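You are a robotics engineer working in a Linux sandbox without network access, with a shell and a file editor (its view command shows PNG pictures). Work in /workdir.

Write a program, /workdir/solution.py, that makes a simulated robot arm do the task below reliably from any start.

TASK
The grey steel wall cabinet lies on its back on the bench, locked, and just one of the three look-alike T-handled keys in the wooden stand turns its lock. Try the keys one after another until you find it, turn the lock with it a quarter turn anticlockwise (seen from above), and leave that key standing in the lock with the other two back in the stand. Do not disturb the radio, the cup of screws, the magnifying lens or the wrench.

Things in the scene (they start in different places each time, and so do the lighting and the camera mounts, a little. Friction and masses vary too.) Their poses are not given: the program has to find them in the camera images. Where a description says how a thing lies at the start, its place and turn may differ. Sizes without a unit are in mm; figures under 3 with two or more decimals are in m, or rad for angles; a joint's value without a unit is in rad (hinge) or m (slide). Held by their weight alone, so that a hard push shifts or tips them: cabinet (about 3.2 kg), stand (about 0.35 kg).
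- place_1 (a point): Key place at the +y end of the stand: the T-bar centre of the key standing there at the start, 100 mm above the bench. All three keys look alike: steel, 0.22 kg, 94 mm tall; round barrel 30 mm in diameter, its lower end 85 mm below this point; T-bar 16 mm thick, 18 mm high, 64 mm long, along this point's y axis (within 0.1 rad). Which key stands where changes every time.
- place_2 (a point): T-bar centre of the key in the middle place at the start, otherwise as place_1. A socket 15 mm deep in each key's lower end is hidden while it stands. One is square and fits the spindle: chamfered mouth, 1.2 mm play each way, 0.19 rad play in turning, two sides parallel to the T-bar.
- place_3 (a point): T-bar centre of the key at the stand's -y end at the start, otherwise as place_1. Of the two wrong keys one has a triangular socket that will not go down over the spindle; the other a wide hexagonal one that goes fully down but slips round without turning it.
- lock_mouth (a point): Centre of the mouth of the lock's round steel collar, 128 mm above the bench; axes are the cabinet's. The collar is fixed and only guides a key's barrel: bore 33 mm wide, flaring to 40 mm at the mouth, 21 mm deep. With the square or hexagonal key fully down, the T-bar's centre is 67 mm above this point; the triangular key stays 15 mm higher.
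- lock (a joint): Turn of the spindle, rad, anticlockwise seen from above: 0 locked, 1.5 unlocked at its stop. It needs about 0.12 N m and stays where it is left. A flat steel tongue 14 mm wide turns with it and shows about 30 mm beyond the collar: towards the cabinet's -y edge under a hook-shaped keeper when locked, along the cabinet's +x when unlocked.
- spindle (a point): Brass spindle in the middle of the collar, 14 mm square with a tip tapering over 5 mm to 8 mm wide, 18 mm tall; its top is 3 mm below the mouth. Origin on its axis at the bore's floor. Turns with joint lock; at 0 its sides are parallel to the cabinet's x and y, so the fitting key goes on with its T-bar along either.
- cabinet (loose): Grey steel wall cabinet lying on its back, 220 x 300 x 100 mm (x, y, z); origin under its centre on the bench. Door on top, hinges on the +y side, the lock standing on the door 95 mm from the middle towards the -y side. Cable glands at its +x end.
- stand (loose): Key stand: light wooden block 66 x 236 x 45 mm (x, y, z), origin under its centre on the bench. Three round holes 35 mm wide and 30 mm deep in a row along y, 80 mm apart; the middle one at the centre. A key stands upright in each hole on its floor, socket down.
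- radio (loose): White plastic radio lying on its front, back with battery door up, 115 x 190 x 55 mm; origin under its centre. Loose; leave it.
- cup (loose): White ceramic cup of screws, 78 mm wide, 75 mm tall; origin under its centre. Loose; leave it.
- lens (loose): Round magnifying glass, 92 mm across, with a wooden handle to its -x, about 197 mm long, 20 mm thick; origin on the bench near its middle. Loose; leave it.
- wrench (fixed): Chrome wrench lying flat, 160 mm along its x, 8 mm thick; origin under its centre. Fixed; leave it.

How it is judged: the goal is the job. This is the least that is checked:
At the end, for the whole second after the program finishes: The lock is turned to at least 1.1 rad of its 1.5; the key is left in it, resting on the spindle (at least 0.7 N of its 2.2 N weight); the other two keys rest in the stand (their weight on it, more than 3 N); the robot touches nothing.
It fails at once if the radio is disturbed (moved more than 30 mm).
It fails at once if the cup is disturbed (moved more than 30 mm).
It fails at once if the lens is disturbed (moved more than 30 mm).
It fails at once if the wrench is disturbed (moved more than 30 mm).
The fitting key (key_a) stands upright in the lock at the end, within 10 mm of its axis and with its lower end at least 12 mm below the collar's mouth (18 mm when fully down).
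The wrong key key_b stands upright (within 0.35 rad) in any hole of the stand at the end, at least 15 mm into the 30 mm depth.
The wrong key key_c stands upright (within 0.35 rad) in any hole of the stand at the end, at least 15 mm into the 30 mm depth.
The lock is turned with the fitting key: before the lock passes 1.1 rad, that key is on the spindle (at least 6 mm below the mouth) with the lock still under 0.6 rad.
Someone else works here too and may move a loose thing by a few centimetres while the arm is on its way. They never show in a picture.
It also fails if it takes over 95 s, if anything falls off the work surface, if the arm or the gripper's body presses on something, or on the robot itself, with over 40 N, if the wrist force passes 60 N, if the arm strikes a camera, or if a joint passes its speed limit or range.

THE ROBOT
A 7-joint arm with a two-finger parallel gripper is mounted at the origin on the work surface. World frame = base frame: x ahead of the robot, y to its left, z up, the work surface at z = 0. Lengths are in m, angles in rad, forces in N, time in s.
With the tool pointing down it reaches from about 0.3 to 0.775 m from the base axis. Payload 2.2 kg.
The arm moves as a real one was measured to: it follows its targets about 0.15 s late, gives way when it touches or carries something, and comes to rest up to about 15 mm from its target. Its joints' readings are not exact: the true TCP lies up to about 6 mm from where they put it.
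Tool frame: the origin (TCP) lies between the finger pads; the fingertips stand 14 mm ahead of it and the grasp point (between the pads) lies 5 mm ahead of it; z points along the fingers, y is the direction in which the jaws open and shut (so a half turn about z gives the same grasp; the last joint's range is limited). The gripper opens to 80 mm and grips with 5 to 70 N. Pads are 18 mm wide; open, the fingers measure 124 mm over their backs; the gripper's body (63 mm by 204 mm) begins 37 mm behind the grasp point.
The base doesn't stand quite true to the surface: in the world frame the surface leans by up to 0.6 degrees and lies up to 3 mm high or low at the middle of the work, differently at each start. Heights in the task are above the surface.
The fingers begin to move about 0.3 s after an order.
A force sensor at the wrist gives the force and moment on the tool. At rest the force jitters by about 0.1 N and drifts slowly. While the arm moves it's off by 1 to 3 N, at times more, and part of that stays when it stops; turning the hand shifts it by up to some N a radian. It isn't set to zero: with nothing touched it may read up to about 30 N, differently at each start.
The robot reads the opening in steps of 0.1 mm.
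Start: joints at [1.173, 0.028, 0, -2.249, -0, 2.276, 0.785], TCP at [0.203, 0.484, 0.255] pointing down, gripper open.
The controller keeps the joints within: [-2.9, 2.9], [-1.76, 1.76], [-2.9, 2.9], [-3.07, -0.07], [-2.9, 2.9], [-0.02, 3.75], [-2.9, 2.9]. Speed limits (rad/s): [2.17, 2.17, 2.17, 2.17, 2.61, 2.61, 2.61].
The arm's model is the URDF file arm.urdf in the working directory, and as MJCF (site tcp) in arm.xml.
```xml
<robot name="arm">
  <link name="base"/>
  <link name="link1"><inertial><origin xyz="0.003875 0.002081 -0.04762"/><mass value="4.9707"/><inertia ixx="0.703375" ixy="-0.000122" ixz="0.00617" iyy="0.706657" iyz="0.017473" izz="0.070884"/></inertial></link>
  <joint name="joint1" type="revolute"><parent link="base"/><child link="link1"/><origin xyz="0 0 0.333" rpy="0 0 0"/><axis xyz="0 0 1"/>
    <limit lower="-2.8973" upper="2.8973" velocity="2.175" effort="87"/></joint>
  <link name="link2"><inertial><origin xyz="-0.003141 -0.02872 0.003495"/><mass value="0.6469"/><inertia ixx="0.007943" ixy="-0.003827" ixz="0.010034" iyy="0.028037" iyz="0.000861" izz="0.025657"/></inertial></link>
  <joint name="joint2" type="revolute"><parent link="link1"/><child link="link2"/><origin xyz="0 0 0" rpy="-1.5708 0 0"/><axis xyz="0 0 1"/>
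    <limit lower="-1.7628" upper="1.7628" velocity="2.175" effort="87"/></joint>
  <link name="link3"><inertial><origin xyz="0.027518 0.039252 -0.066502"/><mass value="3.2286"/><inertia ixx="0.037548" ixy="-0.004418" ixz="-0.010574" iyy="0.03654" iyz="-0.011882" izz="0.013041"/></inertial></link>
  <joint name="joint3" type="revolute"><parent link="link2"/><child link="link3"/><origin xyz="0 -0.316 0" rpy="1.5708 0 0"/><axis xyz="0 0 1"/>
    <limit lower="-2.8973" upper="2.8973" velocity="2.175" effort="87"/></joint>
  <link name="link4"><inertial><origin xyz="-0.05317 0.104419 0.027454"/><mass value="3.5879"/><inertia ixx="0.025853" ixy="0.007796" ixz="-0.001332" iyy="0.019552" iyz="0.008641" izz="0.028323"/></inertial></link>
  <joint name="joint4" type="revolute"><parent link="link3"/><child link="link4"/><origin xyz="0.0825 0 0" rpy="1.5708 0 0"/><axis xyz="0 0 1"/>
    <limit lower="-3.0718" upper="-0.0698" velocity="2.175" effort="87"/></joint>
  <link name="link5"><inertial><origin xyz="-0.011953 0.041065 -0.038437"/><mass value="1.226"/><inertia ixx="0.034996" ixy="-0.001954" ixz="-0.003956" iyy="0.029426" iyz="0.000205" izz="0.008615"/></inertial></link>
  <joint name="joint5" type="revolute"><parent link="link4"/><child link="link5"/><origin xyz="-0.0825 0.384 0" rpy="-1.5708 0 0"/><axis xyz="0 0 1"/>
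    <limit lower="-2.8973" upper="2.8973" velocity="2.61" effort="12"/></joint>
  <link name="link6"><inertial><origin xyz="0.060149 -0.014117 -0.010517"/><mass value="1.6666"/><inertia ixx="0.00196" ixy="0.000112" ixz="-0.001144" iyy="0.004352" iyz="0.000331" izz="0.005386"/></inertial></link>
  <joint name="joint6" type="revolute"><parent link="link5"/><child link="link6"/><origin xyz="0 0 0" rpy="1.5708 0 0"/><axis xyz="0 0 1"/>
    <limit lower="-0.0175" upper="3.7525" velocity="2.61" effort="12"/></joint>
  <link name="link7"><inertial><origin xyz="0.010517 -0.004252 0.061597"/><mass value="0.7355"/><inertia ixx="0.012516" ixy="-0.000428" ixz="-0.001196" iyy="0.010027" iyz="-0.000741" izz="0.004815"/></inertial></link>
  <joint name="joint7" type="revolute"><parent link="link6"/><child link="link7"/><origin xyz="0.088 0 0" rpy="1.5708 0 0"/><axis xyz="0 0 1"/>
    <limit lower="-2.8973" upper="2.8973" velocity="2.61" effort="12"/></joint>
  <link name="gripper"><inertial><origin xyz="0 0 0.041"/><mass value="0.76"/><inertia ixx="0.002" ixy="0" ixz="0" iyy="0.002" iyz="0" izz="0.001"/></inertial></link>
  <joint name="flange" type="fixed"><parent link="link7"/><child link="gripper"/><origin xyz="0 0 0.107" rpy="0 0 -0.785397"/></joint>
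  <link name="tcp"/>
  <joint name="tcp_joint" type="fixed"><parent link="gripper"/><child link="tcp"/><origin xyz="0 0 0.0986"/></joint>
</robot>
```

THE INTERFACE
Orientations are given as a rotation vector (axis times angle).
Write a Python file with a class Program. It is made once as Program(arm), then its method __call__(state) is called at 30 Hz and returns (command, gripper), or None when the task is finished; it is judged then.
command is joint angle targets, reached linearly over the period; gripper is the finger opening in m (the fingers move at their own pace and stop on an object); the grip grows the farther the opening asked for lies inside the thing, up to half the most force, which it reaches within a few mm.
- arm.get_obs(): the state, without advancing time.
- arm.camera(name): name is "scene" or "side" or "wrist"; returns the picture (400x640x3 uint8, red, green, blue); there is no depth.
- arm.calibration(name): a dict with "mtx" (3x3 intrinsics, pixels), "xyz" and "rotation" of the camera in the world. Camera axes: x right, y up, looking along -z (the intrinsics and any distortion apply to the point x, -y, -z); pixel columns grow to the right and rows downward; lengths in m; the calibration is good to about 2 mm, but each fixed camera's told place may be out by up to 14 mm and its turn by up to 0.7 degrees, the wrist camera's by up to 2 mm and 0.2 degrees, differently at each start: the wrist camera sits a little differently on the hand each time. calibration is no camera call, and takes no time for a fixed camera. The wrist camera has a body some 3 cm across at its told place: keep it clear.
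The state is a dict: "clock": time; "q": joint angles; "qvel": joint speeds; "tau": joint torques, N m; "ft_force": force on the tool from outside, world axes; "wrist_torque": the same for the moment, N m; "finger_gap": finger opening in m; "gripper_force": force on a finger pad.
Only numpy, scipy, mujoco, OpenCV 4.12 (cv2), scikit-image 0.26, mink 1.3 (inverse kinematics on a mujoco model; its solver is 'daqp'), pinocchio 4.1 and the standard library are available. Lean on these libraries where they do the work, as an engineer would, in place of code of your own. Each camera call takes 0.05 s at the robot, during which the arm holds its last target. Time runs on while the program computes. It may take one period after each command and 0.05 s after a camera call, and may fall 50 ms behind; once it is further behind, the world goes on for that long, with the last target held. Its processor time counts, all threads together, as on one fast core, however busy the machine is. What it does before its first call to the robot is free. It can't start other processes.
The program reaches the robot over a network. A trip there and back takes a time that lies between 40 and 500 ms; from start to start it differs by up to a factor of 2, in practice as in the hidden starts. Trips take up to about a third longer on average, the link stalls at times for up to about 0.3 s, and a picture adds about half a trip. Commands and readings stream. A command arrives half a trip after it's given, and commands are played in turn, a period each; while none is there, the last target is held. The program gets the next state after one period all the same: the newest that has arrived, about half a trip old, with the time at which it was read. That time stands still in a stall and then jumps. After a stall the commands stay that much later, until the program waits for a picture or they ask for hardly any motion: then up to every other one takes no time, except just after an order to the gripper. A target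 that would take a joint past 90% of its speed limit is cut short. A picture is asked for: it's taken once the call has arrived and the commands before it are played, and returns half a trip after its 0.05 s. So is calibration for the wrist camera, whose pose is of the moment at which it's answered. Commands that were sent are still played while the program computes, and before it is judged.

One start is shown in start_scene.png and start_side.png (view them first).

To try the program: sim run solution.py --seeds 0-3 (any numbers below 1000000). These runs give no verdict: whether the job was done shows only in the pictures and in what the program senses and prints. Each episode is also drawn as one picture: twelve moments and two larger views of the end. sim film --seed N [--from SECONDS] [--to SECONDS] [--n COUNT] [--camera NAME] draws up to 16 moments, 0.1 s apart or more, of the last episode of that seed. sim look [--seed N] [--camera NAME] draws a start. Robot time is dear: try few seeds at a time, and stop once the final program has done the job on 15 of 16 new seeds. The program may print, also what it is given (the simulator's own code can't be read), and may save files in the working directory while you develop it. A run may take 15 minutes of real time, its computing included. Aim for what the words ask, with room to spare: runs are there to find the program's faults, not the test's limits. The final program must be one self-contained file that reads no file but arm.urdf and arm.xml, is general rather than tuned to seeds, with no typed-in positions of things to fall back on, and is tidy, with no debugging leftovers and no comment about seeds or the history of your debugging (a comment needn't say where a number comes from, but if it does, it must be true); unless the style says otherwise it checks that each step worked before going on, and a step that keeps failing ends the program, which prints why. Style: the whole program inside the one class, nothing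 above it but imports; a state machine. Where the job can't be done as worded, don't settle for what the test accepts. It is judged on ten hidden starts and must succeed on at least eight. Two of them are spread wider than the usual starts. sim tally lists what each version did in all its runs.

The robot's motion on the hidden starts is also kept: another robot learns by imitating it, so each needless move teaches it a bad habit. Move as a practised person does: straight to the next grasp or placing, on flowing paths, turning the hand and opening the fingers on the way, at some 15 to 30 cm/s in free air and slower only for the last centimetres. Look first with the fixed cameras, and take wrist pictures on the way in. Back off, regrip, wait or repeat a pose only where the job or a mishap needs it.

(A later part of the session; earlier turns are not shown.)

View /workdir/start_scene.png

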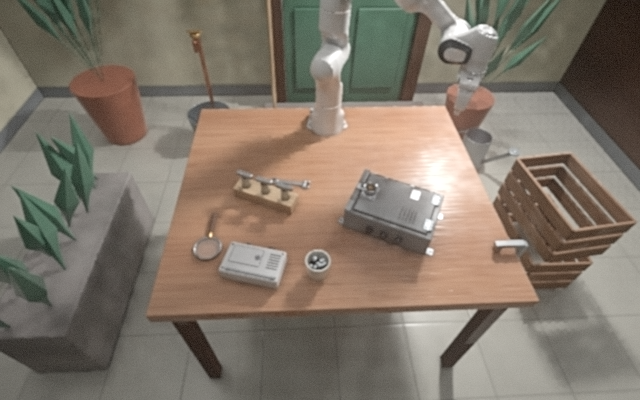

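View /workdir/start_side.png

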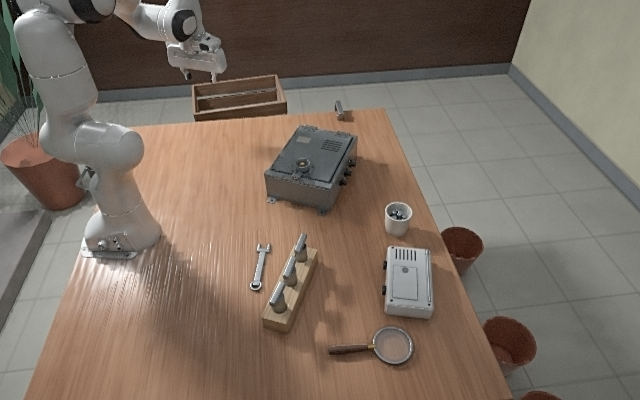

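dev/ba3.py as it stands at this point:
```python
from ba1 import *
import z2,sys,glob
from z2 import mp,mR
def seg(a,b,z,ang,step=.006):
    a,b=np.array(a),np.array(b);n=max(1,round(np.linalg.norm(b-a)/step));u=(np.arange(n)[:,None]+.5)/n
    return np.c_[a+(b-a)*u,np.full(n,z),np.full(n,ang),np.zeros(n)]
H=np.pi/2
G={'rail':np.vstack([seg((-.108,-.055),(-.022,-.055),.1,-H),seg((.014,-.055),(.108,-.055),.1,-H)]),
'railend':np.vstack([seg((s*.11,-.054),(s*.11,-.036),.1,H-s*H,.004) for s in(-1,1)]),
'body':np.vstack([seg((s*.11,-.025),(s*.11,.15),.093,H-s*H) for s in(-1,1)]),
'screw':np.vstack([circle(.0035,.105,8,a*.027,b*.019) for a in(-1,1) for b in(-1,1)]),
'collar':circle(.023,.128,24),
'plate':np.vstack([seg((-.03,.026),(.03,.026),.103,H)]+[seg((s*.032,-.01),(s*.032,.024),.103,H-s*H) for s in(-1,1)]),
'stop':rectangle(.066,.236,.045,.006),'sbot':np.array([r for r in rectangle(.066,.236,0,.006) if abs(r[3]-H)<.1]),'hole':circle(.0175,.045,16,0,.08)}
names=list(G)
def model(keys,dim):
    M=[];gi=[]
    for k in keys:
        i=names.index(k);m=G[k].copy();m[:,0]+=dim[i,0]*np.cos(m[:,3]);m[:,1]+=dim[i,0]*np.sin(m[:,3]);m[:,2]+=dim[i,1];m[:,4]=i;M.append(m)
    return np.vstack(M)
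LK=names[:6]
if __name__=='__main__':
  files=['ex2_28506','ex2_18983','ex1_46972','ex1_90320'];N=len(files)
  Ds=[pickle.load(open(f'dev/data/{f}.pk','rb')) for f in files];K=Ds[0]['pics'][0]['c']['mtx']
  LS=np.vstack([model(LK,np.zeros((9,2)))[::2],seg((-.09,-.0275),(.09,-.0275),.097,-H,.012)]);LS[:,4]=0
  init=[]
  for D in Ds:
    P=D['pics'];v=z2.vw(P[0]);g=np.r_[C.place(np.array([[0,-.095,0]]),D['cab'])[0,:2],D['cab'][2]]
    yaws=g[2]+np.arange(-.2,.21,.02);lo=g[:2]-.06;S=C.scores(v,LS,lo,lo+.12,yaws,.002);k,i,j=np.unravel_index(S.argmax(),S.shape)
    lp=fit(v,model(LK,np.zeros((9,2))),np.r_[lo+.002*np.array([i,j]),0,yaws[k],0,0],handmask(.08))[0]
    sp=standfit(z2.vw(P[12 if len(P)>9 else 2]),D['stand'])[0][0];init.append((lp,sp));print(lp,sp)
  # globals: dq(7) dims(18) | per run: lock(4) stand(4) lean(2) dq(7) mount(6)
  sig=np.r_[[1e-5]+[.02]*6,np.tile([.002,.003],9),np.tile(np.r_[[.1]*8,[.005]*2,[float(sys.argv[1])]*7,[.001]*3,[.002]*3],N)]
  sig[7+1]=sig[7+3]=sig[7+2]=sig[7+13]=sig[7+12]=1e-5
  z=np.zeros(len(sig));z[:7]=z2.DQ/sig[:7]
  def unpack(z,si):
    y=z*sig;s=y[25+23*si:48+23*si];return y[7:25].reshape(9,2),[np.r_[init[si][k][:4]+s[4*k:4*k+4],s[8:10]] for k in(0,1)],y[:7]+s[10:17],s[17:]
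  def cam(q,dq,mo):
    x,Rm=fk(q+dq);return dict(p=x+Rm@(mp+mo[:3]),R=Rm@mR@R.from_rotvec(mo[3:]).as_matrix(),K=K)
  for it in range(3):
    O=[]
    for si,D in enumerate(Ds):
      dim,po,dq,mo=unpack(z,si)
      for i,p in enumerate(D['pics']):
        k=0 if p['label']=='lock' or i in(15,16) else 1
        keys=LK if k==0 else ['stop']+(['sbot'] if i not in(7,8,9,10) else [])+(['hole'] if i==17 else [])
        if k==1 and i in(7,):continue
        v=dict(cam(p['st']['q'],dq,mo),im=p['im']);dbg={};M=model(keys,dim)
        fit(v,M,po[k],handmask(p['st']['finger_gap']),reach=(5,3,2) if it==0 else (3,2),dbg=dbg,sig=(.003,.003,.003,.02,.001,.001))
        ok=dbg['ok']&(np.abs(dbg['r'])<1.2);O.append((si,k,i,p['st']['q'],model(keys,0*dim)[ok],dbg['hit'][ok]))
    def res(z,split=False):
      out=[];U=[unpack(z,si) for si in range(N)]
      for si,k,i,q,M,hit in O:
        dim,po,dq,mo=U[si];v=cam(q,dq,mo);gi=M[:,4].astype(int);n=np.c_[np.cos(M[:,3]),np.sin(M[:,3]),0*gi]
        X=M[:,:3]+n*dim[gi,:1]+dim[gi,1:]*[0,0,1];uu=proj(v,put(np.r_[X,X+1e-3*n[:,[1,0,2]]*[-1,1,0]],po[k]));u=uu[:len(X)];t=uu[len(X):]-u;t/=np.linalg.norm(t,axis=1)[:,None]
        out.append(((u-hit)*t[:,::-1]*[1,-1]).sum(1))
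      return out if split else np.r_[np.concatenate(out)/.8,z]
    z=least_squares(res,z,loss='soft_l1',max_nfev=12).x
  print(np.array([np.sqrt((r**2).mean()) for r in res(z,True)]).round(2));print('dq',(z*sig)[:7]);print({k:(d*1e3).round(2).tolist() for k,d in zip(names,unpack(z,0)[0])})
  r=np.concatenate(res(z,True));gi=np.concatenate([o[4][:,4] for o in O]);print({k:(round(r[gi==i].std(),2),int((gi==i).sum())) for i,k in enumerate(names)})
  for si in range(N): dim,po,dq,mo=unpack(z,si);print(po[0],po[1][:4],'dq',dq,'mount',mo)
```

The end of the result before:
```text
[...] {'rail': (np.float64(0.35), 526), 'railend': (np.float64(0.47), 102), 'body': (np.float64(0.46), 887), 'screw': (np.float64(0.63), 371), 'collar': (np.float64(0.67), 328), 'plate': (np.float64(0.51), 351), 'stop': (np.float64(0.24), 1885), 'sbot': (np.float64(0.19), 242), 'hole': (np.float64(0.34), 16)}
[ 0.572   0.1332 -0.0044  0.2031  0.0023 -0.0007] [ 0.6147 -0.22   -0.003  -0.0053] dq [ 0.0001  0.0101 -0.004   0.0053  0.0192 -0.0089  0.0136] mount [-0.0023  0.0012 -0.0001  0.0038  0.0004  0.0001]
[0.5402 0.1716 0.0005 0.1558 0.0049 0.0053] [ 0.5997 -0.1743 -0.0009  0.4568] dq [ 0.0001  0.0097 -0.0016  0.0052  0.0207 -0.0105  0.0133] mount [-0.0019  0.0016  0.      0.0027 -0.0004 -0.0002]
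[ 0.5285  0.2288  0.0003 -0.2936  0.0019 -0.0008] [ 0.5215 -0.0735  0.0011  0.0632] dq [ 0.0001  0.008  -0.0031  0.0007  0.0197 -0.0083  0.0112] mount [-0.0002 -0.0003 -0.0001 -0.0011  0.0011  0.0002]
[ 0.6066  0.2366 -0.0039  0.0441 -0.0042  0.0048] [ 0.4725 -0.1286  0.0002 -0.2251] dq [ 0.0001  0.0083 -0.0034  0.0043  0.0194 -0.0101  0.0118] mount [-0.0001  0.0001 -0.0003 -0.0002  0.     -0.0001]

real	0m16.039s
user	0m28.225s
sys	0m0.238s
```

```bash
cd /workdir; cat > solution.py <<'E'
from collections import Counter, deque
from itertools import count

import cv2
import mink
import mujoco
import numpy as np
from scipy.optimize import least_squares
from scipy.spatial.transform import Rotation


class Program:
    """Tries the keys in turn and unlocks the cabinet with the one that fits.

    A state machine. Each state is a generator that yields once per control period and
    returns the next state:

        survey -> view_key -> grasp -> view_lock -> insert -> turn -> leave
                                ^                     |        |
                                |                (stays high) (slips)
                                |                     v        v
                                +----- put_back <---- view_hole

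    A pose is (x, y, z, yaw). The hand always points down; its yaw is that of its x axis,
    which lies along the T-bar of a held key. The stand's pose is of its origin, the
    lock's of the point on the bench under its axis.
    """

    RATE = 30

    # The things, m and rad.
    HOLES = (0.08, 0.0, -0.08)
    HOLE_TOP, HOLE_FLOOR = 0.045, 0.015
    LOCK_Y, MOUTH, LOCK_SEAT = -0.095, 0.128, 0.110
    GRASP_HEIGHT = 0.105
    KEY_WEIGHT = 2.2
    WORKSPACE = ((0.25, -0.55), (0.80, 0.55))

    # Motion.
    FAST, DOWN, SLOW, YAW_RATE = 0.28, 0.18, 0.045, 1.2
    OVER_STAND, OVER_LOCK = 0.220, 0.245
    OPEN = 0.040
    PRESS, PUSH_LIMIT = 0.003, 8.0
    MAX_FAILURES = 3

    # Turning the key: the hand's angle, rad, and the moment it meets, N m.
    TURN_RATE, CREEP_RATE = 1.0, 0.2
    PAST_PLAY, JUDGE_AT, NEAR_STOP, PAST_STOP = 0.28, 0.45, 1.62, 1.88
    DRAG_MOMENT, STOP_MOMENT = 0.045, 0.30

    # The arm, identified from logged motions and wrist pictures.
    JOINT_ZERO = np.array([0.0, 0.009, -0.003, 0.005, 0.020, -0.010, 0.013])
    JOINT_SPRING = np.diag([40.0, 30, 50, 25, 35, 25, 10])
    JOINT_DAMPER = np.diag([4.0, 6, 5, 5, 3, 2, 1])
    FLANGE_SPRING = np.diag([750.0] * 3 + [15.0] * 3)
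    FLANGE_DAMPER = np.diag([37.0] * 3 + [2.0] * 3)
    FRICTION = np.array([0.81, 1.09, 0.62, 0.81, 0.66, 0.90, 0.46])
    SAG = np.array([0.0, -1.55, 0.0, 0.78, 0.0, 0.0, 0.0])
    LAG = 6  # periods from a command to its effect in the readings

    def __init__(self, arm):
        cv2.setNumThreads(1)
        self.arm = arm
        self.model = mujoco.MjModel.from_xml_path("arm.xml")
        self.data = mujoco.MjData(self.model)
        self.ik = mink.Configuration(self.model)
        self.tcp_task = mink.FrameTask("tcp", "site", 1.0, 1.0)
        self.elbow_task = mink.PostureTask(self.model, cost=[0, 0, 0.02, 0, 0, 0, 0])
        self.elbow_task.set_target(np.zeros(7))

        self.target = None           # pose the hand is to be at
        self.opening = 0.08
        self.precise = False         # whether position errors are fed back
        self.slip = np.zeros(7)      # direction in which each joint's friction is met
        self.accel = np.zeros(7)
        self.trim = np.zeros(2)      # level force that cancels lasting errors
        self.forces = deque(maxlen=3)

        self.stand = self.lock = None
        self.mount = None            # wrist camera in the tool frame
        self.to_try = deque([0, 1, 2])
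        self.key_end = None          # lower end of the held key, from the TCP
        self.failures = Counter()
        self.state = self.survey()

    def __call__(self, obs):
        self.read(obs)
        if self.target is None:
            self.target = self.pose.copy()
            self.ik.update(self.q)
            self.history = deque([self.solve_ik(self.target)] * (self.LAG + 1), self.LAG + 1)
        while True:
            try:
                next(self.state)
                return self.command(), self.opening
            except StopIteration as end:
                if end.value is None:
                    return None
                self.state = end.value()

    # ------------------------------------------------------------------ states

    def survey(self):
        """Find the stand and the cabinet roughly with the fixed cameras."""
        yield from ()
        views = [self.make_view(self.arm.camera(name), *self.calibration(name))
                 for name in ("scene", "side")]
        stand = self.find_roughly(views, self.stand_outline())
        cabinet = self.find_roughly(views, self.cabinet_outline())
        if stand is None or cabinet is None:
            return self.retry(self.survey, "the fixed cameras do not show the stand and the cabinet")
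        self.stand, self.lock = stand, self.offset(cabinet, (0, self.LOCK_Y, 0))
        return self.view_key

    def view_key(self):
        """Go above the next key and locate the stand with the wrist camera."""
        self.opening = self.OPEN
        yield from self.travel(self.over_hole(self.OVER_STAND))
        view = yield from self.wrist_view()
        if not self.locate_stand(view):
            return self.retry(self.survey, "the stand is not under the wrist camera")
        return self.grasp

    def grasp(self):
        """Bring the open fingers round the next T-bar, from above or along the row, and close."""
        goal = self.over_hole(self.GRASP_HEIGHT)
        if self.target[2] > goal[2] + 0.02:
            path = self.descent(goal, 0.015)
        else:
            path = self.path((goal, self.DOWN))
        self.precise = True
        free = yield from self.follow(path, self.PUSH_LIMIT, close_early=True)
        self.precise = False
        if free:
            yield from self.wait_for(lambda: self.obs["gripper_force"] > 15 or self.gap < 0.01, 2.0)
        if not (free and self.has_key() and abs(self.pose[2] - goal[2]) < 0.006):
            yield from self.let_go()
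            return self.retry(self.view_key, "the fingers did not get hold of the T-bar")
        self.key_end = np.array([0, 0, self.stand[2] + self.HOLE_FLOOR - self.pose[2]])
        return self.view_lock

    def view_lock(self):
        """Carry the key above the lock and locate the lock with the wrist camera."""
        yield from self.travel(self.over_lock(self.OVER_LOCK))
        view = yield from self.wrist_view()
        if not self.has_key():
            return self.give_up("the key was lost on the way to the lock")
        if not self.locate_lock(view):
            return self.retry(self.view_lock, "the lock is not under the wrist camera")
        return self.insert

    def insert(self):
        """Lower the key on to the spindle. The triangular one stays 15 mm high."""
        seat = self.over_lock(self.LOCK_SEAT - self.key_end[2])
        left = yield from self.lower(seat, self.MOUTH - self.LOCK_SEAT)
        if left < 0.006:
            return self.turn
        print(f"key {self.to_try[0] + 1} stays {1000 * left:.0f} mm high")
        return self.view_hole

    def turn(self):
        """Turn anticlockwise: on to the lock's stop if the key meets drag, else no further."""
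        start, zero = self.pose.copy(), self.obs["wrist_torque"][2]
        drag, rate, slips = [], 0.0, False
        for _ in range(8 * self.RATE):
            turned, asked = self.pose[3] - start[3], self.target[3] - start[3]
            moment = zero - self.obs["wrist_torque"][2]
            if turned > self.NEAR_STOP - 0.2 and moment > self.STOP_MOMENT:
                print(f"key {self.to_try[0] + 1} turned the lock to its stop")
                return self.leave
            if turned > self.PAST_PLAY:
                drag.append(moment)
            if turned > self.JUDGE_AT and np.median(drag) < self.DRAG_MOMENT or turned > self.PAST_STOP:
                slips = True
            wanted = np.clip(5 * (self.NEAR_STOP - asked), self.CREEP_RATE, self.TURN_RATE)
            if slips or asked > self.NEAR_STOP and asked > turned + 0.06:
                wanted = 0.0
            rate += np.clip(wanted - rate, -0.2, 0.12)
            if slips and rate == 0:
                break
            self.target[3] += rate / self.RATE
            self.target[:2] += 0.2 * (start[:2] - self.target[:2])
            yield
        print(f"key {self.to_try[0] + 1} does not turn the lock")
        return self.view_hole

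    def view_hole(self):
        """Carry the key back above its hole; locate the hole and the key's lower end."""
        yield from self.travel(self.over_hole(self.OVER_STAND))
        view = yield from self.wrist_view()
        if not self.has_key():
            return self.give_up("the key was lost on the way to the stand")
        if not self.locate_stand(view):
            return self.retry(self.view_hole, "the stand is not under the wrist camera")
        self.locate_key_end(view)
        return self.put_back

    def put_back(self):
        """Stand the key in its hole and let go."""
        seat = self.offset(self.over_hole(self.HOLE_FLOOR), -self.key_end)
        left = yield from self.lower(seat, self.HOLE_TOP - self.HOLE_FLOOR)
        if left > 0.008:
            return self.retry(self.view_hole, "the key did not go into its hole")
        if not (yield from self.let_go()):
            return self.give_up("the fingers do not open")
        self.to_try.rotate(-1)
        return self.grasp

    def leave(self):
        """Let go of the key in the lock and draw the hand clear."""
        self.target[3] = self.pose[3] - 0.01
        if not (yield from self.let_go()):
            return self.give_up("the fingers do not open")
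        yield from self.follow(self.path((self.target + (0, 0, 0.06, 0), self.DOWN)))
        yield from self.settle()
        return None

    def retry(self, state, why):
        self.failures[why] += 1
        if self.failures[why] >= self.MAX_FAILURES:
            return self.give_up(why)
        print(f"trying again: {why}")
        return state

    @staticmethod
    def give_up(why):
        print(f"giving up: {why}")

    # ------------------------------------------------------------------ places

    @staticmethod
    def place(points, pose):
        """Points given in the frame of a pose, in the world."""
        c, s = np.cos(pose[3]), np.sin(pose[3])
        return np.asarray(points) @ [[c, s, 0], [-s, c, 0], [0, 0, 1]] + pose[:3]

    def offset(self, pose, point, turn=0.0):
        return np.append(self.place(point, pose), pose[3] + turn)

    def over_hole(self, height):
        return self.offset(self.stand, (0, self.HOLES[self.to_try[0]], height), np.pi / 2)

    def over_lock(self, height):
        """T-bar along a side of the spindle: the least turn that leaves the last joint room to unlock."""
        poses = [self.offset(self.lock, (0, 0, height), k * np.pi / 2) for k in (1, 0, -1)]
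        last_joint_zero = np.arctan2(self.lock[1], self.lock[0]) + np.pi / 4
        limit = self.model.jnt_range[6, 1] - 0.1
        poses = [p for p in poses if self.PAST_STOP - limit < last_joint_zero - p[3] < limit]
        return min(poses, key=lambda p: abs(p[3] - self.target[3]))

    # ------------------------------------------------------------------ motion

    def path(self, *legs):
        """Poses, one a period, along straight legs (goal, speed) with corners and ends rounded."""
        corners, times = [self.target], [0.0]
        for goal, speed in legs:
            step = goal - corners[-1]
            times.append(times[-1] + max(np.linalg.norm(step[:3]) / speed, abs(step[3]) / self.YAW_RATE, 1e-3))
            corners.append(goal)
        window = np.hanning(16)[1:-1]
        t = np.arange(2 - len(window), np.ceil(times[-1] * self.RATE) + len(window)) / self.RATE
        return np.transpose([np.convolve(np.interp(t, times, c), window / window.sum(), "valid")
                             for c in np.transpose(corners)])

    def descent(self, goal, slow_height):
        """Path that lines up above the goal, comes down, and slows for the last part."""
        above = np.array([goal[0], goal[1], self.target[2], goal[3]])
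        return self.path((above, self.DOWN), (goal + (0, 0, slow_height, 0), self.DOWN), (goal, self.SLOW))

    def follow(self, path, push_limit=np.inf, close_early=False):
        """Follow a path, pausing while the hand is pushed back. False if it stays blocked."""
        zero = self.force
        for k, pose in enumerate(path):
            self.target = pose
            if close_early and len(path) - k < 8:
                self.opening = 0.0
            yield
            if not (yield from self.wait_for(lambda: np.linalg.norm(self.force - zero) < push_limit, 0.25)):
                return False
        return True

    def travel(self, goal):
        """Rise straight out of wherever the hand is and go on to a pose in free air."""
        legs = [(goal, self.FAST)]
        rise = self.lock[2] + self.OVER_LOCK + 0.005 - self.target[2]
        if rise > 0.035:
            clear = self.target + (0, 0, rise, 0)
            legs.insert(0, (clear, min(self.FAST, 2.2 * rise)))
        yield from self.follow(self.path(*legs))

    def lower(self, seat, depth):
        """Lower the held key into an opening of the given depth; returns how high it stayed."""
        self.precise = True
        for _ in self.follow(self.descent(seat - (0, 0, self.PRESS, 0), depth + self.PRESS + 0.006), self.PUSH_LIMIT):
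            self.precise = self.pose[2] > seat[2] + depth + 0.002
            yield
        self.precise = False
        yield from self.settle()
        return self.pose[2] - seat[2]

    def let_go(self):
        self.opening, self.key_end = self.OPEN, None
        return (yield from self.wait_for(lambda: self.gap > 0.021, 2.0))

    def settle(self):
        """Wait until the last command has taken effect and the arm is still."""
        due = self.obs["clock"] + (self.LAG - 1.5) / self.RATE
        yield from self.wait_for(lambda: self.obs["clock"] > due and self.still(), 1.0)

    def wait_for(self, condition, timeout):
        for k in count():
            if condition():
                return True
            if k >= timeout * self.RATE:
                return False
            yield

    # ------------------------------------------------------------------ the arm

    def read(self, obs):
        self.obs, self.gap = obs, obs["finger_gap"]
        self.q = obs["q"] + self.JOINT_ZERO
        position, self.axes = self.forward(self.q)
        near = np.pi / 2 if self.target is None else self.target[3]
        yaw = np.arctan2(self.axes[1, 0], self.axes[0, 0])
        self.pose = np.append(position, near + (yaw - near + np.pi) % (2 * np.pi) - np.pi)
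        self.forces.append(obs["ft_force"])
        self.force = np.median(self.forces, axis=0)

    def still(self):
        return np.abs(self.obs["qvel"]).max() < 0.025

    def has_key(self):
        return 0.013 < self.gap < 0.019

    def forward(self, q):
        self.data.qpos[:] = q
        mujoco.mj_kinematics(self.model, self.data)
        site = self.data.site("tcp")
        return site.xpos.copy(), site.xmat.reshape(3, 3).copy()

    def solve_ik(self, pose):
        down = mink.SO3.from_rpy_radians(np.pi, 0.0, pose[3])
        self.tcp_task.set_target(mink.SE3.from_rotation_and_translation(down, pose[:3]))
        for _ in range(2):
            step = mink.solve_ik(self.ik, [self.tcp_task, self.elbow_task], 1.0, "daqp", 1e-6)
            self.ik.integrate_inplace(step, 1.0)
        return self.ik.q.copy()

    def command(self):
        """Joint targets for self.target, led by as much as the arm's springs will give."""
        q, past = self.solve_ik(self.target), self.history
        past.append(q)
        speed = (q - past[-2]) * self.RATE
        self.accel += 0.6 * ((q - 2 * past[-2] + past[-3]) * self.RATE ** 2 - self.accel)
        heading = speed.copy()
        if self.precise:
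            # Errors count only in directions in which the target has about come to rest.
            heading += 4 * (past[0] - self.q) * np.exp(-((q - past[0]) / 0.01) ** 2)
            due = self.forward(past[0])[0][:2]
            resting = np.exp(-((self.target[:2] - due) / 0.004) ** 2)
            self.trim += 40 * resting * np.clip(due - self.pose[:2], -0.002, 0.002)
        else:
            self.trim *= 0.97
        self.slip += 0.4 * (np.tanh(heading / 0.004) - self.slip)

        self.data.qpos[:] = q
        mujoco.mj_forward(self.model, self.data)
        jac, inertia = np.zeros((6, 7)), np.zeros(7)
        mujoco.mj_jacBody(self.model, self.data, jac[:3], jac[3:], self.model.body("gripper").id)
        mujoco.mj_mulM(self.model, self.data, inertia, self.accel)
        spring = self.JOINT_SPRING + jac.T @ self.FLANGE_SPRING @ jac
        damper = self.JOINT_DAMPER + jac.T @ self.FLANGE_DAMPER @ jac
        load = np.append(self.trim, 0.0 if self.key_end is None else self.KEY_WEIGHT)
        torque = (self.FRICTION * self.slip + self.SAG + jac[:3].T @ load
                  + 0.85 * damper @ speed + 0.7 * inertia)
        return q - self.JOINT_ZERO + np.linalg.solve(spring, torque)

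    # ------------------------------------------------------------------ cameras

    def calibration(self, name):
        """Intrinsics, place and axes (x right, y down, z ahead) of a camera."""
        told = self.arm.calibration(name)
        axes = Rotation.from_rotvec(told["rotation"]).as_matrix() @ np.diag([1.0, -1, -1])
        return told["mtx"], np.array(told["xyz"]), axes

    @staticmethod
    def make_view(image, mtx, place, axes, hidden=None):
        """A picture with its camera. The channels are brightness and two weighted hues."""
        image = image.astype(np.float32)
        mix = np.array([[1 / 3, 1 / 3, 1 / 3], [1, 0, -1], [-1.6, 3.2, -1.6]], np.float32)
        return {"matrix": mtx @ axes.T, "place": place,
                "linear": cv2.transform(image, mix * np.float32([[1], [0.7], [0.5]])),
                "log": cv2.transform(cv2.log(image + 12), mix * np.float32([[1], [2.5], [2.5]])),
                "seen": np.ones(image.shape[:2], np.float32) if hidden is None else 1 - hidden}

    @staticmethod
    def project(view, points):
        rays = (points - view["place"]) @ view["matrix"].T
        return rays[..., :2] / rays[..., 2:]

    def wrist_view(self):
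        """A wrist picture taken at rest, placed by the joint readings."""
        yield from self.wait_for(lambda: np.linalg.norm(self.pose - self.target) < 0.008, 1.5)
        yield from self.wait_for(self.still, 1.0)
        image = self.arm.camera("wrist")
        self.read(self.arm.get_obs())
        if self.mount is None:
            self.mount = self.measure_mount(image)
        mtx, place, axes = self.mount
        return self.make_view(image, mtx, self.pose[:3] + self.axes @ place, self.axes @ axes,
                              self.hand_mask(image.shape[:2]))

    def measure_mount(self, image):
        """The wrist camera on the hand, corrected sideways by the fingertips' mirror symmetry."""
        mtx, place, axes = self.calibration("wrist")
        tcp, hand = self.forward(self.arm.get_obs()["q"])
        place, axes = hand.T @ (place - tcp), hand.T @ axes
        tip = np.array([0.009, 0.0, 0.008])
        depth = (tip - place) @ axes[:, 2]
        column, row = np.rint(self.project({"matrix": mtx @ axes.T, "place": place}, tip)).astype(int)
        grey = cv2.GaussianBlur(cv2.cvtColor(image, cv2.COLOR_RGB2GRAY).astype(np.float32), (0, 0), 0.8)
        edges = np.sqrt(cv2.magnitude(*[cv2.Sobel(grey, -1, d, 1 - d) for d in (0, 1)]))[row - 14:row + 30]
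        inner, width, play = int(self.gap / 2 * mtx[0, 0] / depth), 50, 18
        left = edges[:, column - inner - width:column - inner + 1][:, ::-1].copy()
        right = edges[:, column + inner - play:column + inner + width + play + 1].copy()
        middle = column + (cv2.matchTemplate(right, left, cv2.TM_CCOEFF_NORMED).argmax() - play) / 2
        told = self.project({"matrix": mtx @ axes.T, "place": place}, tip)[0]
        place[1] += np.clip((told - middle) * depth / mtx[0, 0], -0.0025, 0.0025)
        return mtx, place, axes

    def hand_mask(self, shape):
        """Where the fingers, the gripper's body and a held key hide the scene from the wrist camera."""
        mtx, place, axes = self.mount
        camera = {"matrix": mtx @ axes.T, "place": place}
        half = self.gap / 2
        parts = [[(0.012, side * (half + y), z) for y, z in ((-0.003, 0.016), (0.020, 0.016), (0.04, -0.03), (-0.003, -0.03))]
                 for side in (-1, 1)]
        parts.append([(0.033, y, z) for y in (-0.1, 0.1) for z in (-0.031, -0.05)])
        if self.key_end is not None:
            parts.append(np.vstack([self.circle(0.018, z, 16)[:, :3] for z in (0.0, -self.key_end[2])]))
        hidden = np.zeros(shape, np.float32)
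        for corners in parts:
            cv2.fillConvexPoly(hidden, cv2.convexHull(self.project(camera, np.array(corners)).astype(np.int32)), 1)
        return hidden

    # ------------------------------------------------------------------ outlines
    # Rows of (x, y, z, direction of the outward normal, seen only from the outer side).

    @staticmethod
    def edge(a, b, z, step, one_sided=False):
        """Points on a level edge; the outside is to the right going from a to b."""
        a, run = np.array(a), np.subtract(b, a)
        n = max(1, round(np.hypot(*run) / step))
        return np.array([[*(a + run * (k + 0.5) / n), z, np.arctan2(-run[0], run[1]), one_sided] for k in range(n)])

    def rectangle(self, half_x, half_y, z, step, y=0.0, one_sided=False):
        corners = [(half_x, y - half_y), (half_x, y + half_y), (-half_x, y + half_y), (-half_x, y - half_y)]
        return np.vstack([self.edge(corners[k - 1], corners[k], z, step, one_sided) for k in range(4)])

    @staticmethod
    def circle(radius, z, n, x=0.0, y=0.0, one_sided=False):
        return np.array([[x + radius * np.cos(a), y + radius * np.sin(a), z, a, one_sided]
                         for a in np.arange(n) * 2 * np.pi / n])

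    def block_outline(self, step):
        return np.vstack([self.rectangle(0.033, 0.118, self.HOLE_TOP, step),
                          self.rectangle(0.033, 0.118, 0.0, step, one_sided=True)])

    def stand_outline(self, step=0.02, empty=None):
        parts = [self.block_outline(step)]
        for y in self.HOLES:
            parts.append(self.circle(0.018, self.HOLE_TOP, 16 if y == empty else 8, y=y, one_sided=y != empty))
            if y != empty:
                parts.append(self.rectangle(0.008, 0.032, 0.105, 0.02, y=y))
        return np.vstack(parts)

    def cabinet_outline(self):
        return np.vstack([self.rectangle(0.11, 0.15, 0.1, 0.03),
                          self.rectangle(0.11, 0.15, 0.0, 0.03, one_sided=True),
                          self.circle(0.023, self.MOUTH, 12, y=self.LOCK_Y)])

    def lock_outline(self, step):
        """The collar, its plate and screws, the rail at the cabinet's end and the cabinet's sides."""
        return np.vstack([
            self.circle(0.0223, self.MOUTH + 0.001, 24),
            self.rectangle(0.032, 0.026, 0.104, step),
            *[self.circle(0.0034, 0.105, 6, x, y) for x in (-0.027, 0.027) for y in (-0.019, 0.019)],
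            self.edge((-0.108, -0.0543), (-0.022, -0.0543), 0.1, step),
            self.edge((0.014, -0.0543), (0.108, -0.0543), 0.1, step),
            self.edge((0.1087, -0.025), (0.1087, 0.12), 0.0925, step),
            self.edge((-0.1087, 0.12), (-0.1087, -0.025), 0.0925, step)])

    def facing(self, view, outline, pose, margin=0.0):
        """The outline without the one-sided points that face away from the camera."""
        sight = view["place"] - self.place(outline[:, :3], pose)
        normal = outline[:, 3] + pose[3]
        return outline[(outline[:, 4] == 0) | (sight[:, 0] * np.cos(normal) + sight[:, 1] * np.sin(normal) > margin)]

    # ------------------------------------------------------------------ finding things

    @staticmethod
    def edge_field(view, z, corner, shape, cell):
        """The picture's edges laid on a level plane, as (cos, sin) of twice their direction."""
        plane = np.array([[0, cell, corner[0]], [cell, 0, corner[1]], [0, 0, z]]) - np.outer(view["place"], [0, 0, 1])
        flat, seen = [cv2.warpPerspective(view[layer], view["matrix"] @ plane, (int(shape[1]), int(shape[0])),
                                          flags=cv2.INTER_LINEAR | cv2.WARP_INVERSE_MAP, borderMode=border)
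                      for layer, border in (("log", cv2.BORDER_REPLICATE), ("seen", cv2.BORDER_CONSTANT))]
        flat = cv2.GaussianBlur(flat, (0, 0), 0.8)
        dx, dy = cv2.Sobel(flat, -1, 0, 1, scale=1 / 8), cv2.Sobel(flat, -1, 1, 0, scale=1 / 8)
        xx, yy, xy = [cv2.transform(a, np.ones((1, 3), np.float32)) for a in (dx * dx, dy * dy, dx * dy)]
        weight = seen / (xx + yy + 0.05 ** 2)
        return [cv2.GaussianBlur(a * weight, (0, 0), 0.8) for a in (xx - yy, 2 * xy)]

    def match(self, view, outline, low, high, z, yaws, cell):
        """How well the outline lies on edges, from -1 to 1, for each yaw and each cell from low to high."""
        low, high = np.array(low), np.array(high)
        rim = int(np.hypot(outline[:, 0], outline[:, 1]).max() / cell) + 2
        n = np.rint((high - low) / cell).astype(int) + 1
        fields = {h: self.edge_field(view, z + h, low - rim * cell, n + 2 * rim, cell) for h in set(outline[:, 2])}
        scores = np.zeros((len(yaws), *n), np.float32)
        for score, yaw in zip(scores, yaws):
            points = self.facing(view, outline, np.array([*(low + high) / 2, z, yaw]))
            cells = np.rint(self.place(points[:, :3], np.array([0, 0, 0, yaw]))[:, :2] / cell).astype(int) + rim
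            twice = 2 * (points[:, 3] + yaw)
            for (i, j), h, *weights in zip(cells, points[:, 2], np.cos(twice), np.sin(twice)):
                for field, weight in zip(fields[h], weights):
                    cv2.scaleAdd(field[i:i + n[0], j:j + n[1]], weight / len(points), score, score)
        return scores

    def find_roughly(self, views, outline):
        """The pose anywhere in reach on which the fixed cameras agree within their errors, or None."""
        cell, play, yaws = 0.005, 5, np.arange(-1.28, 1.3, 0.08)
        scores = [self.match(view, outline, *self.WORKSPACE, 0.0, yaws, cell) for view in views]
        box = np.ones((2 * play + 1,) * 2, np.uint8)
        agreed = np.mean([[cv2.dilate(layer, box) for layer in score] for score in scores], axis=0)
        if agreed.max() < 0.3:
            return None
        k, *at = np.unravel_index(agreed.argmax(), agreed.shape)
        i, j = np.maximum(np.array(at) - play, 0)
        near = [score[k, i:at[0] + play + 1, j:at[1] + play + 1] for score in scores]
        peak = np.mean([np.unravel_index(a.argmax(), a.shape) for a in near], axis=0) + (i, j)
        return np.array([*(self.WORKSPACE[0] + cell * peak), 0.0, yaws[k]])

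    def find_closely(self, view, rough_outline, fine_outline, guess):
        """The pose within some centimetres of a guess that a wrist picture bears out, or None."""
        cell, reach, yaws = 0.0025, 0.07, guess[3] + np.arange(-0.27, 0.28, 0.03)
        low = guess[:2] - reach
        scores = self.match(view, rough_outline, low, guess[:2] + reach, guess[2], yaws, cell)
        best, best_support = None, 0.5
        for _ in range(4):
            k, i, j = np.unravel_index(scores.argmax(), scores.shape)
            scores[max(k - 2, 0):k + 3, max(i - 1, 0):i + 2, max(j - 1, 0):j + 2] = -1
            pose, support = self.fit(view, fine_outline, np.array([*(low + cell * np.array([i, j])), guess[2], yaws[k]]))
            if support > best_support:
                best, best_support = pose, support
            if best_support > 0.8:
                break
        return best

    def fit(self, view, outline, pose):
        """Pull an outline on to the nearest edges. Returns the pose and the share of the points
        that then lie on edges, in the direction in which that share is least."""
        outline = self.facing(view, outline, pose, margin=0.02)
        points, angle = outline[:, :3], outline[:, 3]
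        ahead = points + 0.001 * np.c_[-np.sin(angle), np.cos(angle), 0 * angle]
        start, spread = pose, np.array([0.01, 0.01, 0.005, 0.1])
        for reach in (5.0, 3.0, 2.0):
            at = self.project(view, self.place(points, pose))
            along = self.project(view, self.place(ahead, pose)) - at
            along /= np.linalg.norm(along, axis=1, keepdims=True)
            across = along[:, ::-1] * (1, -1)
            seen = cv2.remap(view["seen"], at[None].astype(np.float32), None, cv2.INTER_NEAREST)[0] > 0
            steps = np.arange(-reach - 1.5, reach + 1.6, 0.25)
            line = at[:, None] + steps[:, None] * across[:, None]
            profile = np.mean([cv2.remap(view["linear"], (line + k * along[:, None]).astype(np.float32), None,
                                         cv2.INTER_LINEAR, borderMode=cv2.BORDER_REPLICATE) for k in range(-2, 3)], axis=0)
            slope = cv2.GaussianBlur(np.linalg.norm(profile[:, 6:] - profile[:, :-6], axis=2), (5, 1), 1)
            peaks = (slope * (slope >= cv2.dilate(slope, np.ones((1, 3), np.uint8))))[:, 1:-1]
            steps = steps[4:-4]
            pick = (peaks * np.exp(-0.85 * (steps / reach) ** 2)).argmax(axis=1)
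            strength = peaks[np.arange(len(pick)), pick]
            weight = seen * (strength > 5) * np.minimum(strength / 15, 1)
            hits = at + steps[pick, None] * across

            def misses(p):
                return ((self.project(view, self.place(points, p)) - hits) * across).sum(axis=1)

            pose = least_squares(lambda p: np.r_[weight * misses(p) / (0.2 * reach), (p - start) / spread],
                                 pose, loss="cauchy", x_scale=spread, max_nfev=8).x
        on_edge = (weight > 0) & (np.abs(misses(pose)) < 1.0)
        shares = [on_edge @ w / max(seen @ w, 4) for w in (np.cos(angle) ** 2, np.sin(angle) ** 2)]
        return pose, min(shares)

    def locate_stand(self, view):
        fine, empty = self.block_outline(0.005), None
        if self.key_end is not None:
            empty = self.HOLES[self.to_try[0]]
            fine = np.vstack([fine, self.circle(0.018, self.HOLE_TOP, 24, y=empty)])
        pose = self.find_closely(view, self.stand_outline(0.012, empty), fine, self.stand)
        if pose is not None:
            self.stand = pose
        return pose is not None

    def locate_lock(self, view):
        pose = self.find_closely(view, self.lock_outline(0.012), self.lock_outline(0.005), self.lock)
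        if pose is not None:
            self.lock = pose
        return pose is not None

    def locate_key_end(self, view):
        """Where the held key's lower end is now, from its rim and the seam just above that."""
        cell, reach = 0.0004, 0.008
        outline = np.vstack([self.circle(0.015, z, n, one_sided=True) for z, n in ((0.0, 48), (0.015, 24))])
        end = self.pose[:3] - self.key_end[2] * self.axes[:, 2]
        unmasked = dict(view, seen=np.ones_like(view["seen"]))
        score = self.match(unmasked, outline, end[:2] - reach, end[:2] + reach, end[2], [self.pose[3]], cell)[0]
        if score.max() > 0.3:
            shift = cell * np.array(np.unravel_index(score.argmax(), score.shape)) - reach
            self.key_end[:2] = self.place([*shift, 0], np.array([0, 0, 0, -self.pose[3]]))[:2]
E
cat > dev/off1.py <<'E'
import sys,pickle,time;sys.path.insert(0,'/workdir')
import numpy as np,cv2
from solution import Program
np.set_printoptions(precision=4,suppress=True,linewidth=170)
class Arm:
    def camera(s,n): return s.p['im']
    def calibration(s,n): return s.p['c']
    def get_obs(s): return s.p['st']
def drain(g):
    try:
        while True: next(g)
    except StopIteration as e: return e.value
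def setup(P,p,held):
    P.arm.p=p;P.target=None;P.read(p['st']);P.target=P.pose.copy();P.key_end=np.array([0,0,-.09]) if held else None
    return drain(P.wrist_view())
def overlay(P,v,im,ol,pose):
    im=im[...,::-1].copy();im[v['seen']==0]//=2
    for u in P.project(v,P.place(P.facing(v,ol,pose)[:,:3],pose)): cv2.circle(im,tuple(np.rint(u*8).astype(int).tolist()),6,(0,255,0),-1,cv2.LINE_AA,3)
    return im
if __name__=='__main__':
  T=[]
  for f in ['ex2_28506','ex2_18983','ex1_46972','ex1_90320']:
    D=pickle.load(open(f'dev/data/{f}.pk','rb'));P=Program(Arm());ms=[]
    for i,p in enumerate(D['pics']):
        if p['st']['finger_gap']>.03: P.mount=None;setup(P,p,0);ms.append(P.mount[1][1]*1e3)
    print(f,np.array(ms).round(1))
    for i,p in enumerate(D['pics']):
        if i in(13,14,18) or p['label']=='ramp':continue
        held=p['st']['finger_gap']<.03;v=setup(P,p,held);t=time.time()
        P.stand=np.r_[D['stand'][:2],0,D['stand'][2]];P.lock=P.offset(np.r_[D['cab'][:2],0,D['cab'][2]],(0,-.095,0))
        if p['label']=='lock' or i in(15,16): ok=P.locate_lock(v);po=P.lock;ol=P.lock_outline(.005)
        else: ok=P.locate_stand(v);po=P.stand;ol=P.block_outline(.005)
        t=time.time()-t
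        if held: P.locate_key_end(v)
        print(i,ok,po,'%.2f'%P.fit(v,ol,po)[1],'%.3f'%t,P.key_end)
        if i in(15,16,17,19,12,9): T.append(overlay(P,v,p['im'],ol,po))
  cv2.imwrite('m1.png',np.vstack([np.hstack(T[i:i+3]) for i in range(0,len(T),3)]))
E
python dev/off1.py
```

View /workdir/m1.png

```text
ex2_28506 [-3.5 -3.5 -3.4 -3.5 -3.5 -3.5 -3.4 -3.4 -3.5 -3.4 -3.4 -3.3 -3.4 -3.4 -3.5]
0 True [ 0.5702  0.134  -0.0049  0.2042] 0.83 0.045 None
1 True [ 0.5693  0.1351 -0.0026  0.2063] 0.84 0.040 None
2 True [ 0.5712  0.1358 -0.0026  0.2034] 0.72 0.064 None
3 True [ 0.5724  0.1352 -0.0023  0.2052] 0.73 0.066 None
4 True [ 0.57    0.135  -0.0043  0.2035] 0.79 0.064 None
5 True [ 0.5699  0.1349 -0.0037  0.2054] 0.72 0.065 None
6 True [ 0.6134 -0.214  -0.0017 -0.0037] 0.96 0.026 None
7 True [ 0.6137 -0.2176 -0.002  -0.0032] 0.31 0.059 None
8 True [ 0.6157 -0.2182 -0.0023 -0.0024] 0.65 0.056 None
9 True [ 0.6137 -0.2178 -0.0021 -0.004 ] 0.77 0.046 None
10 True [ 0.6136 -0.218  -0.0021 -0.004 ] 0.65 0.050 None
11 True [ 0.6137 -0.2176 -0.0021 -0.0047] 1.00 0.027 None
12 True [ 0.6135 -0.2177 -0.0015 -0.0046] 1.00 0.028 None
15 True [ 0.5702  0.1346 -0.0049  0.2042] 0.85 0.034 [ 0.0015 -0.0007 -0.09  ]
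16 True [ 0.5707  0.1342 -0.0038  0.2113] 0.78 0.069 [ 0.0011 -0.0006 -0.09  ]
17 True [ 0.6136 -0.2176 -0.0015 -0.004 ] 0.92 0.028 [ 0.0012 -0.0008 -0.09  ]
19 True [ 0.6135 -0.2178 -0.0015 -0.0048] 1.00 0.028 None
ex2_18983 [-2.7 -2.7 -2.7 -2.8 -2.7 -2.7 -2.7 -2.7 -2.7 -2.7 -2.7 -2.7 -2.7 -2.7 -2.7]
0 True [0.5405 0.1704 0.0005 0.1528] 0.73 0.067 None
1 True [0.541  0.1715 0.0007 0.1561] 0.81 0.033 None
2 True [0.5414 0.172  0.0024 0.1555] 0.70 0.065 None
3 True [0.5406 0.1705 0.0001 0.1544] 0.85 0.032 None
4 True [0.5403 0.1714 0.001  0.1555] 0.74 0.066 None
5 True [0.5401 0.1718 0.0014 0.1558] 0.61 0.063 None
6 True [ 0.5991 -0.1747  0.0007  0.4564] 0.85 0.025 None
7 True [ 0.5992 -0.1745 -0.0002  0.4578] 0.85 0.026 None
8 True [ 0.6004 -0.1745 -0.0002  0.458 ] 0.65 0.058 None
9 True [ 0.5988 -0.175  -0.0004  0.456 ] 0.69 0.049 None
10 True [ 0.5989 -0.1747 -0.      0.4559] 0.92 0.026 None
11 True [ 0.5986 -0.1743  0.0007  0.4552] 1.00 0.025 None
12 True [ 0.5989 -0.1744  0.0007  0.4557] 0.85 0.027 None
15 True [0.5404 0.1716 0.0009 0.1541] 0.85 0.031 [ 0.0071 -0.0045 -0.09  ]
16 True [0.5423 0.1708 0.0007 0.1553] 0.82 0.048 [ 0.0014 -0.0018 -0.09  ]
17 True [ 0.599  -0.1746  0.0008  0.4552] 1.00 0.028 [ 0.002  -0.0014 -0.09  ]
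19 True [ 0.5989 -0.1745  0.0006  0.4561] 1.00 0.028 None
ex1_46972 [-4. -4. -4. -4.]
0 True [ 0.5296  0.2306  0.0019 -0.2969] 0.77 0.068 None
1 True [ 0.5296  0.2298  0.001  -0.2957] 0.76 0.069 None
2 True [ 0.5225 -0.0728  0.0021  0.0611] 0.88 0.026 None
3 True [ 0.5227 -0.0729  0.0022  0.0605] 0.81 0.027 None
ex1_90320 [-1.7 -1.7 -2.  -2. ]
0 True [ 0.6086  0.2376 -0.0047  0.0437] 0.88 0.033 None
1 True [ 0.6081  0.2378 -0.0035  0.0467] 0.76 0.071 None
2 True [ 0.4744 -0.1285 -0.0004 -0.2266] 1.00 0.027 None
3 True [ 0.4744 -0.1285 -0.0003 -0.2272] 1.00 0.027 None
```

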